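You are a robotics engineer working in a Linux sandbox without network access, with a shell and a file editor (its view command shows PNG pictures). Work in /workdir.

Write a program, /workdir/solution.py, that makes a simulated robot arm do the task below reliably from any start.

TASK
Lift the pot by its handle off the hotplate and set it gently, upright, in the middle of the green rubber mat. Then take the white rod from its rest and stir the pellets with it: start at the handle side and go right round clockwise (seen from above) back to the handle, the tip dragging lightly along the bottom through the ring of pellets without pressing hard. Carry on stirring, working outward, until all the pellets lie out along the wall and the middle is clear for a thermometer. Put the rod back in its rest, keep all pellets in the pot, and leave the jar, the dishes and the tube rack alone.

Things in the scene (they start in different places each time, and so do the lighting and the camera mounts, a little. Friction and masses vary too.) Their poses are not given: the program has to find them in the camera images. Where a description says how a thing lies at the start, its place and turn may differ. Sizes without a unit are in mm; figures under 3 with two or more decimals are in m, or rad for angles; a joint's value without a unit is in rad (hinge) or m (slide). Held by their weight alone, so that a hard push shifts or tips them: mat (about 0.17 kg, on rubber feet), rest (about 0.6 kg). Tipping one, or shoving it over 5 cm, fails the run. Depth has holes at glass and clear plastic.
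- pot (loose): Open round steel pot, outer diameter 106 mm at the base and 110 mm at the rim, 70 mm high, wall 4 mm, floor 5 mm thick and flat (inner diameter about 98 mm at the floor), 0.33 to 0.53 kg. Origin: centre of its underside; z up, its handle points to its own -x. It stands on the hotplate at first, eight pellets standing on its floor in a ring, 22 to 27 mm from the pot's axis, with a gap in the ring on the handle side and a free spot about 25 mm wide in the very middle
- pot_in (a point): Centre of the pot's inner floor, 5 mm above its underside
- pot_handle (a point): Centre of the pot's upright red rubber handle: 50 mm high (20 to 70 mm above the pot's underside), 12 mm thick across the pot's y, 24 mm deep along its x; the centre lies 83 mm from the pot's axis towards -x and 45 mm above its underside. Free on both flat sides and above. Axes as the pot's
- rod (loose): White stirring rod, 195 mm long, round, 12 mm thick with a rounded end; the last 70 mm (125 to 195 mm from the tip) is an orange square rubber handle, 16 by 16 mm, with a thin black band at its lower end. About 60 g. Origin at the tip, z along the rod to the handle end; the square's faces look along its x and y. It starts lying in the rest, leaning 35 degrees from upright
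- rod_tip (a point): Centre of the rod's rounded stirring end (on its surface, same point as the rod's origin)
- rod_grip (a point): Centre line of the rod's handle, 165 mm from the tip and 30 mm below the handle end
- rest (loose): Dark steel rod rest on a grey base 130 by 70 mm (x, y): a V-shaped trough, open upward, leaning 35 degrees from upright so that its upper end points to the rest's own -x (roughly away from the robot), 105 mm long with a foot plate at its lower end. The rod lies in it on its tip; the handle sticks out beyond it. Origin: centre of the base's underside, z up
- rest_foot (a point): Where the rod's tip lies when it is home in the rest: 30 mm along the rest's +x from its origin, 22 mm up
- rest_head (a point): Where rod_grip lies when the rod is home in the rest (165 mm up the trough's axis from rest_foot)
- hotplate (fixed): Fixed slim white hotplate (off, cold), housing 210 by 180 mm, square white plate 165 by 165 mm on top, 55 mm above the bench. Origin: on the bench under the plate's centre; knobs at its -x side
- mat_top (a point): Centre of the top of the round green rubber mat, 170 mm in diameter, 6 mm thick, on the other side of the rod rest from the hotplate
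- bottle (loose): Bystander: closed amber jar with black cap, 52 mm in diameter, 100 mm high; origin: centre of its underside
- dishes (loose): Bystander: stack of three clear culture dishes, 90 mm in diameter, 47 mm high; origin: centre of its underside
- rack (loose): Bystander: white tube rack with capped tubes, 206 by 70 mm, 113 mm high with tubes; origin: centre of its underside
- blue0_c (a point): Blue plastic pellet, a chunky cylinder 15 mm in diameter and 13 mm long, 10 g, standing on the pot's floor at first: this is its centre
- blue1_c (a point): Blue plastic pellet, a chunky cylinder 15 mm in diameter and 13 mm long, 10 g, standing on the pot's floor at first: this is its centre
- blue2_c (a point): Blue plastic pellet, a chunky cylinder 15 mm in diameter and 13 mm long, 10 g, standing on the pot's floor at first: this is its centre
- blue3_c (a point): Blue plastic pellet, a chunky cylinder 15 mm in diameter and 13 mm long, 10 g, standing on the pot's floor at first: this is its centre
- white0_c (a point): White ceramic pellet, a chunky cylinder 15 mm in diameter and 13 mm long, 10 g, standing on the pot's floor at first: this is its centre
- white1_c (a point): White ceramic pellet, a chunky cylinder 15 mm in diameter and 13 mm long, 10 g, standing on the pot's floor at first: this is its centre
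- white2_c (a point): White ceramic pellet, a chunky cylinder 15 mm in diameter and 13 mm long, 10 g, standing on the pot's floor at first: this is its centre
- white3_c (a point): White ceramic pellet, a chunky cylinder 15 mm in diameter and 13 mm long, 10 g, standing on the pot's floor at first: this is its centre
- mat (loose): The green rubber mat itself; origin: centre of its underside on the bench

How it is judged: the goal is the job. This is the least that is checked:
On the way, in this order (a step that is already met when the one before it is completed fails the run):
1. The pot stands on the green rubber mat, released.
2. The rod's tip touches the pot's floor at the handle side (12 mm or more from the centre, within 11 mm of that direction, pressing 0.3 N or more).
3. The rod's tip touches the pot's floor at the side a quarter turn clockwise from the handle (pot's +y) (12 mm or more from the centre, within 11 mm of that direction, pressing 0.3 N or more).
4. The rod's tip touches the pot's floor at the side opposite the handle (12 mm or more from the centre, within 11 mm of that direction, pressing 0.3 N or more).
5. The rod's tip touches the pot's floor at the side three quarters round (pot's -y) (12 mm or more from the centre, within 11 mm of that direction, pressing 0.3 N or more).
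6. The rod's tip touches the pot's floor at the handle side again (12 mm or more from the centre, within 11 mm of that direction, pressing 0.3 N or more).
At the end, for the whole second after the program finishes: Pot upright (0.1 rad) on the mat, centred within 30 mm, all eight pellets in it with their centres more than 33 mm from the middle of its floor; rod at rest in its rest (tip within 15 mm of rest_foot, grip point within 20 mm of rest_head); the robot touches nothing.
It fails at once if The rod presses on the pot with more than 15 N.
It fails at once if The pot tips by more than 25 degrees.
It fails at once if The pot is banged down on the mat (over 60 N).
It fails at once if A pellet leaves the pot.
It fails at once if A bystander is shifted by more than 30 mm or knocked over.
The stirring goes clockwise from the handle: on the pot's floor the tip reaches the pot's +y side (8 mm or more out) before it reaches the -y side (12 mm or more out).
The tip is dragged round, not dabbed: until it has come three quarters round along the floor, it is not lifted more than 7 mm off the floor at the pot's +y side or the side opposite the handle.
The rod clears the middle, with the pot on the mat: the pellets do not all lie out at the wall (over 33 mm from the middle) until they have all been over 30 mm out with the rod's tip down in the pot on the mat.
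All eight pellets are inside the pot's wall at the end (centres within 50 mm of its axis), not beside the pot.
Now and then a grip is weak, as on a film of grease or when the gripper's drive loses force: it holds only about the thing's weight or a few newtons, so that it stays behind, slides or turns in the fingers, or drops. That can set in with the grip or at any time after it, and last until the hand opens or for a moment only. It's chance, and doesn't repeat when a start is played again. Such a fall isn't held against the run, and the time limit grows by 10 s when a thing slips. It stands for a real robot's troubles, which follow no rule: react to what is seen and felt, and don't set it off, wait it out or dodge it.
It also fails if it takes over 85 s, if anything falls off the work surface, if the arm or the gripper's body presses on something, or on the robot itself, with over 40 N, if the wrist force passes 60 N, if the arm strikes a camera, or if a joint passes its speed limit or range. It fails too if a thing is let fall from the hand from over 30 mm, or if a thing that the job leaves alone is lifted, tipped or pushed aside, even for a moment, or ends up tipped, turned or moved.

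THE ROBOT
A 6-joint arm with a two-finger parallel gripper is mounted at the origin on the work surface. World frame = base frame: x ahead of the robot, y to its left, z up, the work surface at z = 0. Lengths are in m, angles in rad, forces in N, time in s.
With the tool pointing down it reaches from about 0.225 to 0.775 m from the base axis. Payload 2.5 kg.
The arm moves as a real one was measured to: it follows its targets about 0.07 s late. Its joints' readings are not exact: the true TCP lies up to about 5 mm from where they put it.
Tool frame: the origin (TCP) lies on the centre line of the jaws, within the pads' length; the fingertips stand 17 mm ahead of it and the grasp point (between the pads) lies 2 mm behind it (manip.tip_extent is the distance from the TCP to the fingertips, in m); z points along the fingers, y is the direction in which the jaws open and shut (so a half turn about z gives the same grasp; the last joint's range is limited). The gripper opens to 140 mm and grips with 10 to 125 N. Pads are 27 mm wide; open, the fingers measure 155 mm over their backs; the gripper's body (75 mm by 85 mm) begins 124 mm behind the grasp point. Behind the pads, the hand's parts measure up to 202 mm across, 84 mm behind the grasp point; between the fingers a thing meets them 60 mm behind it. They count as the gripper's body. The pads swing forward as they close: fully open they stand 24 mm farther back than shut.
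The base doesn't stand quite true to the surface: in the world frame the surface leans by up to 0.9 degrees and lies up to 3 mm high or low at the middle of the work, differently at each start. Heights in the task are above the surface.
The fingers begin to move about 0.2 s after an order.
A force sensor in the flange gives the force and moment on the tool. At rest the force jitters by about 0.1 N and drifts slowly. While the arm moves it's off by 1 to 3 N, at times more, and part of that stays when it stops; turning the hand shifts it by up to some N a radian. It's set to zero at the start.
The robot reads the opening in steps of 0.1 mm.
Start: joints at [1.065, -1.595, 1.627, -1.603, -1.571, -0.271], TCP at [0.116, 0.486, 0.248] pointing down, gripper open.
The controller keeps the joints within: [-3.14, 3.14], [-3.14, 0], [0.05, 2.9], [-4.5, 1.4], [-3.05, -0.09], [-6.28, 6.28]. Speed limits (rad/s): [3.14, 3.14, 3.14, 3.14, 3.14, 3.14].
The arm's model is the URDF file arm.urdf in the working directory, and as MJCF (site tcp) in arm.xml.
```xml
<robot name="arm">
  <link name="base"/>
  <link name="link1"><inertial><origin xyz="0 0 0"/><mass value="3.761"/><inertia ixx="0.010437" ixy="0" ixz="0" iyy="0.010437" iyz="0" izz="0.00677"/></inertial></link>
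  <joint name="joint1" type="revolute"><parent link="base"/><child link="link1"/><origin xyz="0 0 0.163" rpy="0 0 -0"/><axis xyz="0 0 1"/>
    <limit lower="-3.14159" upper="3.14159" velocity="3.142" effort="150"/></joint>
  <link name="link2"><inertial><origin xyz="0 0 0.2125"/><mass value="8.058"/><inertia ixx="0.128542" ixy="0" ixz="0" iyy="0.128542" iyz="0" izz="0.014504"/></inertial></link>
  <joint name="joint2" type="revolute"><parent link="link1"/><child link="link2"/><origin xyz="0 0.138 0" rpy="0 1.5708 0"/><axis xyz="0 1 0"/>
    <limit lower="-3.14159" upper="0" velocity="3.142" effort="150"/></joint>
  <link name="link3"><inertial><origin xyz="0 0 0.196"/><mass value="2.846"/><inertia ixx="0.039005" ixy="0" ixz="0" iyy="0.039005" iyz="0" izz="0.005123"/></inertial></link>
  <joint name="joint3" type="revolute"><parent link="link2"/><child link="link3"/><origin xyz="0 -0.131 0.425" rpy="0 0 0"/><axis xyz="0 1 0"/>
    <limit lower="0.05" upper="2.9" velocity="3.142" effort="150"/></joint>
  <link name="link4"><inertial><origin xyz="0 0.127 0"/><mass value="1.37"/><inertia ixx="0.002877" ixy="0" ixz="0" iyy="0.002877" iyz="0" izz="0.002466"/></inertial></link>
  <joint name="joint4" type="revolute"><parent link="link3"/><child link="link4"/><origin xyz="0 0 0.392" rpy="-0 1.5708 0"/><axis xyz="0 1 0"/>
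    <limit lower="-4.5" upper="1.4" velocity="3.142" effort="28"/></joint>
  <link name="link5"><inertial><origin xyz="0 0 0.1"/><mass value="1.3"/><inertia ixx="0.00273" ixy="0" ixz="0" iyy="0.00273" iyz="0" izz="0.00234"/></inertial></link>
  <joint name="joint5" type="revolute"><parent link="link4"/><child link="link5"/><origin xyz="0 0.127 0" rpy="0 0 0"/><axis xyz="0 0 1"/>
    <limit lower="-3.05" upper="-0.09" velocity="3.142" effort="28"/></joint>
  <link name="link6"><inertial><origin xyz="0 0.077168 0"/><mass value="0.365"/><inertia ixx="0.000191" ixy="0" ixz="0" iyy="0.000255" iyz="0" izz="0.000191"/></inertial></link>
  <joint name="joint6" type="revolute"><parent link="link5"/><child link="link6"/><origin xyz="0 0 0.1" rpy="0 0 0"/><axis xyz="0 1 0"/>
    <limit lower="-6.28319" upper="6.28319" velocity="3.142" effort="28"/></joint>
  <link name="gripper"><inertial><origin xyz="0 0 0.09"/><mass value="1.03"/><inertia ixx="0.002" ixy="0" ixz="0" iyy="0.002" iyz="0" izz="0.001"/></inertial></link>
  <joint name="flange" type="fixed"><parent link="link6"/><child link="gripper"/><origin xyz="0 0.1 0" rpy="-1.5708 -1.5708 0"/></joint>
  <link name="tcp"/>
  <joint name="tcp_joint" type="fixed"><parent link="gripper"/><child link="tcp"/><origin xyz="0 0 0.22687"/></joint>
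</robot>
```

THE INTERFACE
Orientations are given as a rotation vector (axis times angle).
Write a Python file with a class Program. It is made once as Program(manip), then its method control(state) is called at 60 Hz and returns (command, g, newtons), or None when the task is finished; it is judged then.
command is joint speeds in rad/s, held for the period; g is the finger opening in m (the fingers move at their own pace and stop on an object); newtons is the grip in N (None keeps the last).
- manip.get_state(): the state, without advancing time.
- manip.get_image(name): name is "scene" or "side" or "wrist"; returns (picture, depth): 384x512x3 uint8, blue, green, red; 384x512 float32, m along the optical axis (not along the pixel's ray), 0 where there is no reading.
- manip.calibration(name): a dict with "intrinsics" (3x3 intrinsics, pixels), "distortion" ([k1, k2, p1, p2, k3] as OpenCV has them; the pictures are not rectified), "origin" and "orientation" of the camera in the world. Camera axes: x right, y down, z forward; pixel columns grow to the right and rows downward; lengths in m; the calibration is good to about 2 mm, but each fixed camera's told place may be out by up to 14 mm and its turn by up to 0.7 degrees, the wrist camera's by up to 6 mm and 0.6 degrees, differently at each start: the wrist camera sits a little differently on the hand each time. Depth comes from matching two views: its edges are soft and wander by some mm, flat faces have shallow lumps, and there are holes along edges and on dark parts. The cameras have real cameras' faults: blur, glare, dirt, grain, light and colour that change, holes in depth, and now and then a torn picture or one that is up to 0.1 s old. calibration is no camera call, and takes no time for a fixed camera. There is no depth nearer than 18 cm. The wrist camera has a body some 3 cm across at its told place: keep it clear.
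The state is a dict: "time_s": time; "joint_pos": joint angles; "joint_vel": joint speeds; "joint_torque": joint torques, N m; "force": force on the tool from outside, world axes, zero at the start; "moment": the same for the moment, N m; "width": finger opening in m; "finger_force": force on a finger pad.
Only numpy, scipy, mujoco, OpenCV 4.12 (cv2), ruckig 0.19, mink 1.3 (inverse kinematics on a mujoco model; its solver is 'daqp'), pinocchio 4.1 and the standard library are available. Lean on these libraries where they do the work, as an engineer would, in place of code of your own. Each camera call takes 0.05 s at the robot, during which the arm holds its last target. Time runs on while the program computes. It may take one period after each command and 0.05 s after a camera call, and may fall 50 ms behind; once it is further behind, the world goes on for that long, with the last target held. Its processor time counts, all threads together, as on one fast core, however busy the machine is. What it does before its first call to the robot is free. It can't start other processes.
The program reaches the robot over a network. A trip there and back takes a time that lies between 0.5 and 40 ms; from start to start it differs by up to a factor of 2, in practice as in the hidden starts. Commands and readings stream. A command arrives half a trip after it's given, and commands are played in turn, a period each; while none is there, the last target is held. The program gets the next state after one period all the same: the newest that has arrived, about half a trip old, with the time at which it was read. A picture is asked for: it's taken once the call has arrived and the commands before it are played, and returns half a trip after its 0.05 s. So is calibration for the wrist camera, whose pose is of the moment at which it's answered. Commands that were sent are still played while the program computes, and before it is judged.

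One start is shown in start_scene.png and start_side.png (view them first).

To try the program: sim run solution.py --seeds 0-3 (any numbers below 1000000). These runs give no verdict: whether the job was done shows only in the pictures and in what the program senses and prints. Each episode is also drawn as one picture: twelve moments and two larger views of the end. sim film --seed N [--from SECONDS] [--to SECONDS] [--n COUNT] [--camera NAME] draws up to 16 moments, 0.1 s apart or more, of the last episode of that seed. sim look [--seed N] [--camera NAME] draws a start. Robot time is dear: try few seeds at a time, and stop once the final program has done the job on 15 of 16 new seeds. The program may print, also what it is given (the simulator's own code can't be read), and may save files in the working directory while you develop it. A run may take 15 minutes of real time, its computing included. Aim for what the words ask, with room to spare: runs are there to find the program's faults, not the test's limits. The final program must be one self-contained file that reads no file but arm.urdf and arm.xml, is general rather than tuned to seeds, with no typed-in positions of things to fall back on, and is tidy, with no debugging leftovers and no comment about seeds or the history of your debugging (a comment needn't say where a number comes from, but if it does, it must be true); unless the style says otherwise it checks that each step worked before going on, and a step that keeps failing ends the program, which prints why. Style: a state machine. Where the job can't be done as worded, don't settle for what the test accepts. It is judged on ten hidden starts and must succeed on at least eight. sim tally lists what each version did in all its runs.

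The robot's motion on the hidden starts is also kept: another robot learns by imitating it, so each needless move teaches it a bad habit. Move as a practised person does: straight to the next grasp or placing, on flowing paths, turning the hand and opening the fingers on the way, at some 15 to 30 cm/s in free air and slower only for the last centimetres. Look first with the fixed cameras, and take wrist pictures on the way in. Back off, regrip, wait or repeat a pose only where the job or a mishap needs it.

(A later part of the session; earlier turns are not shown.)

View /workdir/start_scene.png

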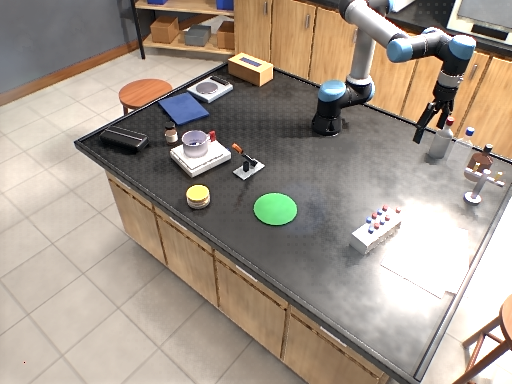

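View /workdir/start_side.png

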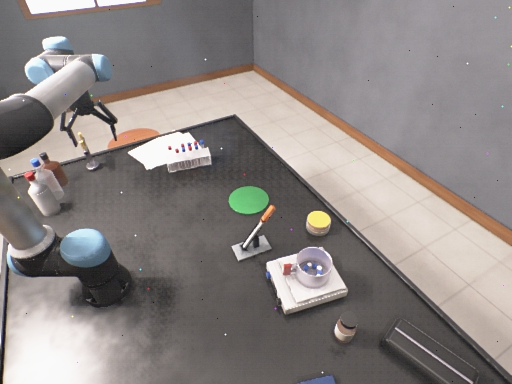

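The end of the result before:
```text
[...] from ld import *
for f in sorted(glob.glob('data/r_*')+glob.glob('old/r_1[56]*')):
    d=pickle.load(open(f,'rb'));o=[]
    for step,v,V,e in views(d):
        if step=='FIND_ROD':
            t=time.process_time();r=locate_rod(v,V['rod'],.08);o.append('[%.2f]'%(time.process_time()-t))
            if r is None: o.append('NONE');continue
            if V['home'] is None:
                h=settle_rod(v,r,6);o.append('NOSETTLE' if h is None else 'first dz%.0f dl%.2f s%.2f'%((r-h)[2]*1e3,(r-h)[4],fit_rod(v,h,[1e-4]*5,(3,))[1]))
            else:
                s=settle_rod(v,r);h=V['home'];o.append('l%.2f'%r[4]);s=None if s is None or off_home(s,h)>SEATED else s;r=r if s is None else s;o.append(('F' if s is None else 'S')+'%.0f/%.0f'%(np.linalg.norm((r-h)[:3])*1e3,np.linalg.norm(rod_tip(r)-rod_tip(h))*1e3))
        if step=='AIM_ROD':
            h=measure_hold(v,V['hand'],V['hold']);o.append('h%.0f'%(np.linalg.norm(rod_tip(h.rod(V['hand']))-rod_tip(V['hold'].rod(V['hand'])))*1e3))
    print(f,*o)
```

```bash
cd /workdir && sed -n 45,190p vis.py; cat ld.py
```

```bash
cd /workdir && sed -n 295,418p prog.py; ls data old | head -40
```

```text
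            return (g - np.maximum(r, b)) / top
        if colour == "red":
            return (r - np.maximum(g, b) - np.abs(g - b)) / top
        if colour == "orange":
            return 1.5 * np.minimum(r - g, 2 * (g - b)) / top
        # "warm": orange, together with the yellow that it turns to when overexposed
        return np.minimum(r - b, 3 * (g - b)) / top * np.clip(0.7 + 3 * (r - g) / top, 0, 1)


def sample(image, pixels):
    pixels = np.asarray(pixels, np.float32)
    return cv2.remap(image, pixels, None, cv2.INTER_LINEAR, borderMode=cv2.BORDER_REPLICATE)


def fit_circle(points, centre, radius, scale):
    fit = least_squares(lambda c: np.linalg.norm(points[:, :2] - c, axis=1) - radius,
                        centre[:2], loss="cauchy", f_scale=scale, x_scale=0.01, max_nfev=15)
    return fit.x, np.abs(fit.fun) < 2 * scale


def fit_plane(points, level):
    """Coefficients of z = a x + b y + c for the points lying about a level."""
    design = np.c_[points[:, :2], np.ones(len(points))]
    plane = np.array([0.0, 0.0, level])
    for band in (0.02, 0.012, 0.007, 0.005):
        close = np.abs(points[:, 2] - design @ plane) < band
        plane = np.linalg.lstsq(design[close], points[close, 2], rcond=None)[0]
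    return plane


def find_edges(image, pixels, normals, reach):
    """Offsets along the normals to the steepest fall of the image (any change, if in colour), and its size."""
    steps = np.arange(-reach, reach + 0.1, 0.5)
    profile = sample(image, pixels[:, None] + steps[:, None] * normals[:, None])
    fall = -ndimage.gaussian_filter1d(profile, 1.5, axis=1, order=1, mode="nearest")
    if fall.ndim == 3:
        fall = np.linalg.norm(fall, axis=2)
    best = fall[:, 1:-1].argmax(1) + 1
    before, peak, after = (fall[np.arange(len(fall)), best + k] for k in (-1, 0, 1))
    shift = np.clip((before - after) / np.minimum(2 * (before + after - 2 * peak), -1e-9), -0.5, 0.5)
    return steps[best] + 0.5 * shift, np.maximum(peak, 0)


def fit_outline(view, outline, place, guess, spread, reaches):
    """Fit a model to the edges of a picture.

    outline(params) lists (image, model points, model directions leading out of the shape, tangents);
    place(params, model points) puts them in the world; spread is how far each parameter may be off.
    Returns the parameters and the share of the outline that was found in place.
    """
    guess, spread = np.array(guess, float), np.array(spread, float)
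    params = guess
    for reach in reaches:
        parts = []
        for image, points, outward, along in outline(params):
            pixels, out, ahead = (view.project(place(params, points + 1e-3 * d)) for d in (0, outward, along))
            normals = (ahead - pixels)[:, ::-1] * [1, -1]
            normals *= (np.sign(np.sum(normals * (out - pixels), 1)) / np.linalg.norm(normals, axis=1))[:, None]
            offsets, sizes = find_edges(image, pixels, normals, reach)
            weights = np.minimum(sizes / (np.percentile(sizes, 70) + 1e-9), 1)
            parts.append((points, pixels + offsets[:, None] * normals, normals, weights))
        points, found, normals, weights = map(np.concatenate, zip(*parts))

        def misfit(p):
            return np.sum((view.project(place(p, points)) - found) * normals, 1)

        def residuals(p, soft=0.2 * reach):
            errors = misfit(p)
            return np.r_[weights * np.sign(errors) * soft * np.sqrt(np.log1p((errors / soft) ** 2)), (p - guess) / spread]

        params = least_squares(residuals, params, x_scale=spread, max_nfev=5).x
    return params, np.mean((np.abs(misfit(params)) < 1.2) & (weights > 0.25))


def segment(image, start, end, outward, count):
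    start, end = np.array(start), np.array(end)
    along = (end - start) / np.linalg.norm(end - start)
    return image, np.linspace(start, end, count), np.tile(outward, (count, 1)), np.tile(along, (count, 1))


def tip_outline(image, centre, sight):
    """Outline of the rod's rounded end, in axes with z up the rod, seen along a line of sight."""
    side = unit(np.cross(UP, sight))
    angles = np.linspace(-1.2, 1.2, 10)[:, None]
    outward = np.cos(angles) * np.cross(side, sight) + np.sin(angles) * side
    return image, centre + ROD_RADIUS * outward, outward, np.cross(outward, sight)


def finger_offset(view):
    """Where the open fingers appear, relative to where they are, in a view given in the tool frame."""
    near = ndimage.binary_opening(view.depth < 0.26, iterations=2).astype(np.float32)
    x, z, y = PAD_WIDTH / 2 + DEPTH_HALO, OPEN_TIP_Z + DEPTH_HALO, FULL_OPENING / 2 - DEPTH_HALO
    edges = []
    for s in (-1, 1):
        edges += [segment(near, [-0.010, s * y, z], [0.010, s * y, z], [0, -s, 0], 12),
                  segment(near, [-x, s * y, z - 0.005], [-x, s * y, z - 0.035], [-1, 0, 0], 12),
                  segment(near, [x, s * (y + 0.007), z - 0.008], [x, s * (y + 0.007), z - 0.035], [1, 0, 0], 12)]
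    return fit_outline(view, lambda p: edges, lambda p, points: points + p, np.zeros(3), [0.005] * 3, (14, 6, 3))


def survey_bench(view):
    """Rough places of the mat, the pot and the rod's handle from a fixed camera; those not seen are left out."""
    x, y = view.points[..., 0], view.points[..., 1]
    area = (x > WORK_X[0]) & (x < WORK_X[1]) & (np.abs(y) < WORK_Y)
    bench = view.points[area][::7].astype(float)
    plane = fit_plane(bench, np.median(bench[:, 2]))
    # The bench is known to lie at z = 0, which takes out the scale error of the depth.
    scale = view.origin[2] / (view.origin[2] - plane @ [np.mean(WORK_X), 0, 1])
    points = view.points[area].astype(float)
    height = scale * (points[:, 2] - points[:, :2] @ plane[:2] - plane[2])
    xy = (view.origin + scale * (points - view.origin))[:, :2]
    cell = 0.005
    corner = np.array([WORK_X[0], -WORK_Y])
    bins = [np.arange(*WORK_X, cell), np.arange(-WORK_Y, WORK_Y, cell)]

    def cover(chosen, inner, outer):
        """For each cell, the share of a ring around it that the chosen points cover."""
        grid = (np.histogram2d(*xy[chosen].T, bins)[0] > 0).astype(np.float32)
        span = np.arange(-int(outer / cell), int(outer / cell) + 1) * cell
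        distance = np.hypot(span, span[:, None])
        kernel = ((distance >= inner) & (distance <= outer)).astype(np.float32)
        return cv2.filter2D(grid, -1, kernel / kernel.sum(), borderType=cv2.BORDER_CONSTANT)

    def peak(score):
        return corner + cell * (np.array(np.unravel_index(score.argmax(), score.shape)) + 0.5), score.max()

    seen = {}
    green = view.tint("green")
    centre, score = peak(cover((green[area] > 0.1) & (height < 0.025), 0, MAT_RADIUS))
    if score > 0.15:
        centre, share = fit_disc(view, green, MAT_RADIUS, [*centre, MAT_HEIGHT], (8, 3))
        if share > 0.4:
            seen["mat"] = centre

    tall = (height > PLATE_HEIGHT + 0.035) & (height < PLATE_HEIGHT + POT_HEIGHT + 0.012)
    plate = np.abs(height - PLATE_HEIGHT + 0.005) < 0.015
    centre, score = peak(np.sqrt(np.maximum(cover(tall, 0.04, 0.06) - cover(tall, 0.07, 0.1), 0)
                                 * np.maximum(cover(plate, 0.065, 0.09), 0)))
    if score > 0.15:
        wall = tall & (np.linalg.norm(xy - centre, axis=1) < 0.07)
        seen["pot"] = fit_circle(xy[wall], centre, POT_RADIUS - 0.003, 0.004)[0]
        angles = np.radians(np.arange(0, 360, 3.0))
        red = view.tint("red")
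        spots = [view.project(ring(-HANDLE_REACH, angles, PLATE_HEIGHT + z) + [*seen["pot"], 0]) for z in (0.035, 0.045, 0.06)]
        yaw = angles[ndimage.gaussian_filter1d(sample(red, spots).sum(0), 2, mode="wrap").argmax()]
        seen["handle"] = seen["pot"] - HANDLE_REACH * heading(yaw)[:2]
from tl import fk,pickle,glob
import sys,time
from solution import *
np.set_printoptions(precision=4,suppress=True,linewidth=200)
def views(d):
    for e in d['img']:
        V=pickle.loads(e['vars'])
        if e['name']!='wrist' or V.get('mount') is None: continue
        p,R=fk(e['state']['joint_pos'])
        if V.get('hold'):
            h=RodHold.__new__(RodHold);h.__dict__=V['hold'];V['hold']=h
        V['hand']=pose(p,np.arctan2(-R[0,1]*-1,-R[1,1]) if 0 else np.arctan2(R[0,1],-R[1,1]),np.arcsin(-R[2,0]))
        yield e['step'],View('wrist',*e['pic'],V['lens'],p+R@V['mount'][0],R@V['mount'][1]),V,e
def tile(v,e,pts,c,half=60,z=4,col=(0,0,255)):
    u=v.project(c).round().astype(int);im=cv2.getRectSubPix(e['pic'][0],(2*half+1,2*half+1),tuple(map(float,u)));im=cv2.resize(im,None,fx=z,fy=z,interpolation=cv2.INTER_CUBIC)
    for p in v.project(np.array(pts)): cv2.circle(im,tuple(((p-u+half+.5)*z-.5).round().astype(int)),1,col,-1)
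    return im
```

```text

    def rescue_pot(self):
        """Let the slipped pot down flat: back on the hotplate if that is still under it, else on the bench clear of it."""
        yield from self.wait(0.1)
        self.pot_yaw = self.arm.target[3]
        here = self.arm.target[:3] + HANDLE_REACH * heading(self.pot_yaw)
        held = self.holding(HANDLE_THICKNESS)
        hanging = self.senses.force(4)[2] - self.pot_free[0][2] < -3.2
        spot, level = here[:2], self.mat[2] - MAT_HEIGHT
        if np.linalg.norm((here - self.plate)[:2]) < (0.07 if hanging else 0.12):
            spot, level = self.plate[:2] if held else spot, self.plate[2]
        elif held:
            ahead = detour(here, self.mat, self.rod)
            spot = ahead[np.argmax(np.linalg.norm(ahead - self.plate[:2], axis=1) > PLATE_BERTH)]
        self.pot = np.r_[spot, level]
        if held:
            if np.linalg.norm(spot - here[:2]) > 0.02:
                yield from self.move(pose([*pot_hand(self.pot, self.pot_yaw)[:2], self.arm.target[2]], self.pot_yaw), speed=0.12)
            self.unloaded = self.pot_free
            # Sunk on its far side, the pot lands on that edge, and the hand then rolls it flat about the edge.
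            flat = pot_hand(self.pot, self.pot_yaw)[2]
            for speed, lowest in ((0.035, flat + 0.01), (0.012, flat - 0.005)):
                yield from self.creep(-UP, speed, self.arm.target[2] - lowest, -1.0)
            roll = -(HANDLE_REACH + POT_RADIUS) * UP - (self.arm.target[2] - self.pot[2]) * heading(self.pot_yaw)
            yield from self.creep(unit(roll), 0.012, self.arm.target[2] - flat + 0.002, 5.0, pivot=-1 / np.linalg.norm(roll))
            yield from self.stop_pressing(-UP)
        yield from self.release(0.05 * UP)
        return State.FIND_POT

    # ------------------------------------------------------------ the rod

    def find_rod(self):
        """Look at the rod from above, on the way to it or after putting it back."""
        misses, self.misses = self.misses, 0
        self.opening = OPENING
        above = pose(self.rod[:3] - (0.04 + 0.1 * max(np.sin(self.rod[4]) - 0.6, 0)) * heading(self.rod[3]), self.rod[3], 0.1)
        above[2] = max(above[2] + 0.085, 0.15)
        above = shifted(above, misses * (0.015 * UP + 0.03 * heading(self.rod[3] + 2.0 * misses)))
        far = np.linalg.norm((above - self.arm.target)[:2]) > 0.15
        yield from self.move(*([shifted(above, 0.02 * UP)] if far else []), above)
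        view = yield from self.look()
        rod = locate_rod(view, self.rod, 0.08)
        if rod is not None and self.home is None:
            rod = self.home = settle_rod(view, rod, tolerance=6)
        elif rod is not None:
            settled = settle_rod(view, rod)
            if settled is not None and off_home(settled, self.home) < SEATED:
                rod = settled
        if rod is None:
            retry = misses == 0 or self.home is None
            self.misses = misses + 1 if retry else 0
            raise Setback("the rod is not seen where it should be", State.FIND_ROD if retry else State.SEARCH_ROD)
        self.rod = rod
        self.report(f"rod {rod} tip off {rod_tip(rod) - rod_tip(self.home)}")  #DBG
        fussy = self.stirred and self.setbacks[State.FIND_ROD] == 0
        if off_home(self.rod, self.home) > (SEATED if fussy else IN_REST):
            raise Setback("the rod does not lie properly in its rest", State.GRASP_ROD)
        if off_home(self.rod, self.home) < 0.008:
            self.home = self.rod
        if not self.placed:
            return State.FIND_POT
        return State.DONE if self.stirred else State.GRASP_ROD

    def search_rod(self):
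        """Look for the dropped rod from higher up: where it was lost, then between the rest and the pot."""
        yield from self.release()
        tries = self.setbacks[State.SEARCH_ROD]
        centre = self.rod[:3] if tries == 0 else (self.home[:3] + self.pot) / 2 + (0.1, 0, -0.12)[tries % 3] * heading(0)
        above = pose([centre[0] - 0.06, centre[1], 0.3], 0.0)
        yield from self.move(pose([*self.arm.target[:2], 0.3], *self.arm.target[3:] * [1, 0.3]), above)
        rod = locate_rod((yield from self.look()), centre, 0.4)
        if rod is None:
            raise Setback("the dropped rod is not seen", State.SEARCH_ROD)
        self.rod = rod
        return State.FIND_ROD

    def grasp_rod(self):
        hand = rod_hand(self.rod, self.rod[2] - HANDLE_SIDE / 2 if self.rod[4] > np.radians(75) else 0.0)
        yield from self.move(shifted(hand, self.way_off(hand)), hand, speed=0.2, grip=ROD_GRIP)
        if not (yield from self.await_grip(HANDLE_SIDE)):
            yield from self.release(self.way_off(hand))
            raise Setback("no firm grip on the rod", State.FIND_ROD)
        self.grasp, self.hold = hand, RodHold.between(hand, self.rod)
        self.disturbed, self.regrips = self.rod is not self.home, 0
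        if self.stirred or not self.placed or off_home(self.rod, self.home) > 0.05 or not self.hold.fit_to_stir():
            return State.RETURN_ROD
        self.departure = self.rest_lane()
        return State.AIM_ROD

    @staticmethod
    def way_off(hand):
        return 0.05 * UP - 0.025 * heading(hand[3])

    def rest_lane(self):
        """Hand poses that lead the rod out of the open side of the trough."""
        out = unit(UP - rod_rotation(*self.home[3:])[:, 0])
        lean = min(0.35 + self.hold.angle, REST_LEAN)
        return [self.hold.hand(shifted(self.home, 0.035 * out)),
                self.hold.hand(pose(self.home[:3] + 0.05 * out + 0.05 * UP - 0.02 * heading(self.home[3]), self.home[3], lean))]

    def near_rest(self):
        return np.linalg.norm((self.hold.rod(self.arm.target) - self.home)[:3]) < 0.08

    def watch_rod(self):
        if self.holding(HANDLE_SIDE):
            self.disturbed |= not self.firm()
            if not self.firm() and self.state in (State.AIM_ROD, State.LOWER_ROD):
                return Setback("the grip on the rod has weakened", State.STEADY_ROD)
            if np.linalg.norm(self.senses.force(2) - self.senses.force()) > 5 and self.state is not State.STIR:
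                return Setback("the rod knocked against something", State.RESEAT_ROD)
            return None
        if not self.near_rest():
            self.rod = self.hold.rod(self.arm.target)
            return Setback("the rod slipped out of the fingers", State.SEARCH_ROD)
        self.rod = self.home
        return Setback("the rod stayed behind in its rest", State.FIND_ROD)

    def steady_rod(self):
        """Having stopped for a weak grip: go on if it is firm again, else lay the rod back to grip it afresh."""
        yield from self.wait(0.1)
        if not self.holding(HANDLE_SIDE):
            raise self.watch_rod()
        back = self.grasp - self.arm.target
        distance = np.linalg.norm(back[:3])
data:
r_164899053.pkl
r_165003128.pkl
r_165108479.pkl
r_165281009.pkl

old:
p0_1799214095222087243.pkl
p0_1799214095281224939.pkl
p0_1799214095315152197.pkl
p0_1799214095325216937.pkl
p0_1799214099999629198.pkl
p0_1799214100117927811.pkl
p1_1799214270764998120.pkl
p1_1799214271450285439.pkl
p1_1799214271833034416.pkl
p1_1799214274346231416.pkl
p1_1799214281569852566.pkl
r_14647944.pkl
r_14648107.pkl
r_151577503.pkl
r_154164505.pkl
r_154172778.pkl
r_154203543.pkl
r_154269725.pkl
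r_155253589.pkl
r_155264089.pkl
r_155264767.pkl
r_155331330.pkl
r_156402742.pkl
r_157146395.pkl
r_158001123.pkl
r_159349846.pkl
r_159514707.pkl
r_159584385.pkl
r_159704320.pkl
r_160916441.pkl
r_160934860.pkl
r_161015437.pkl
r_162042573.pkl
```

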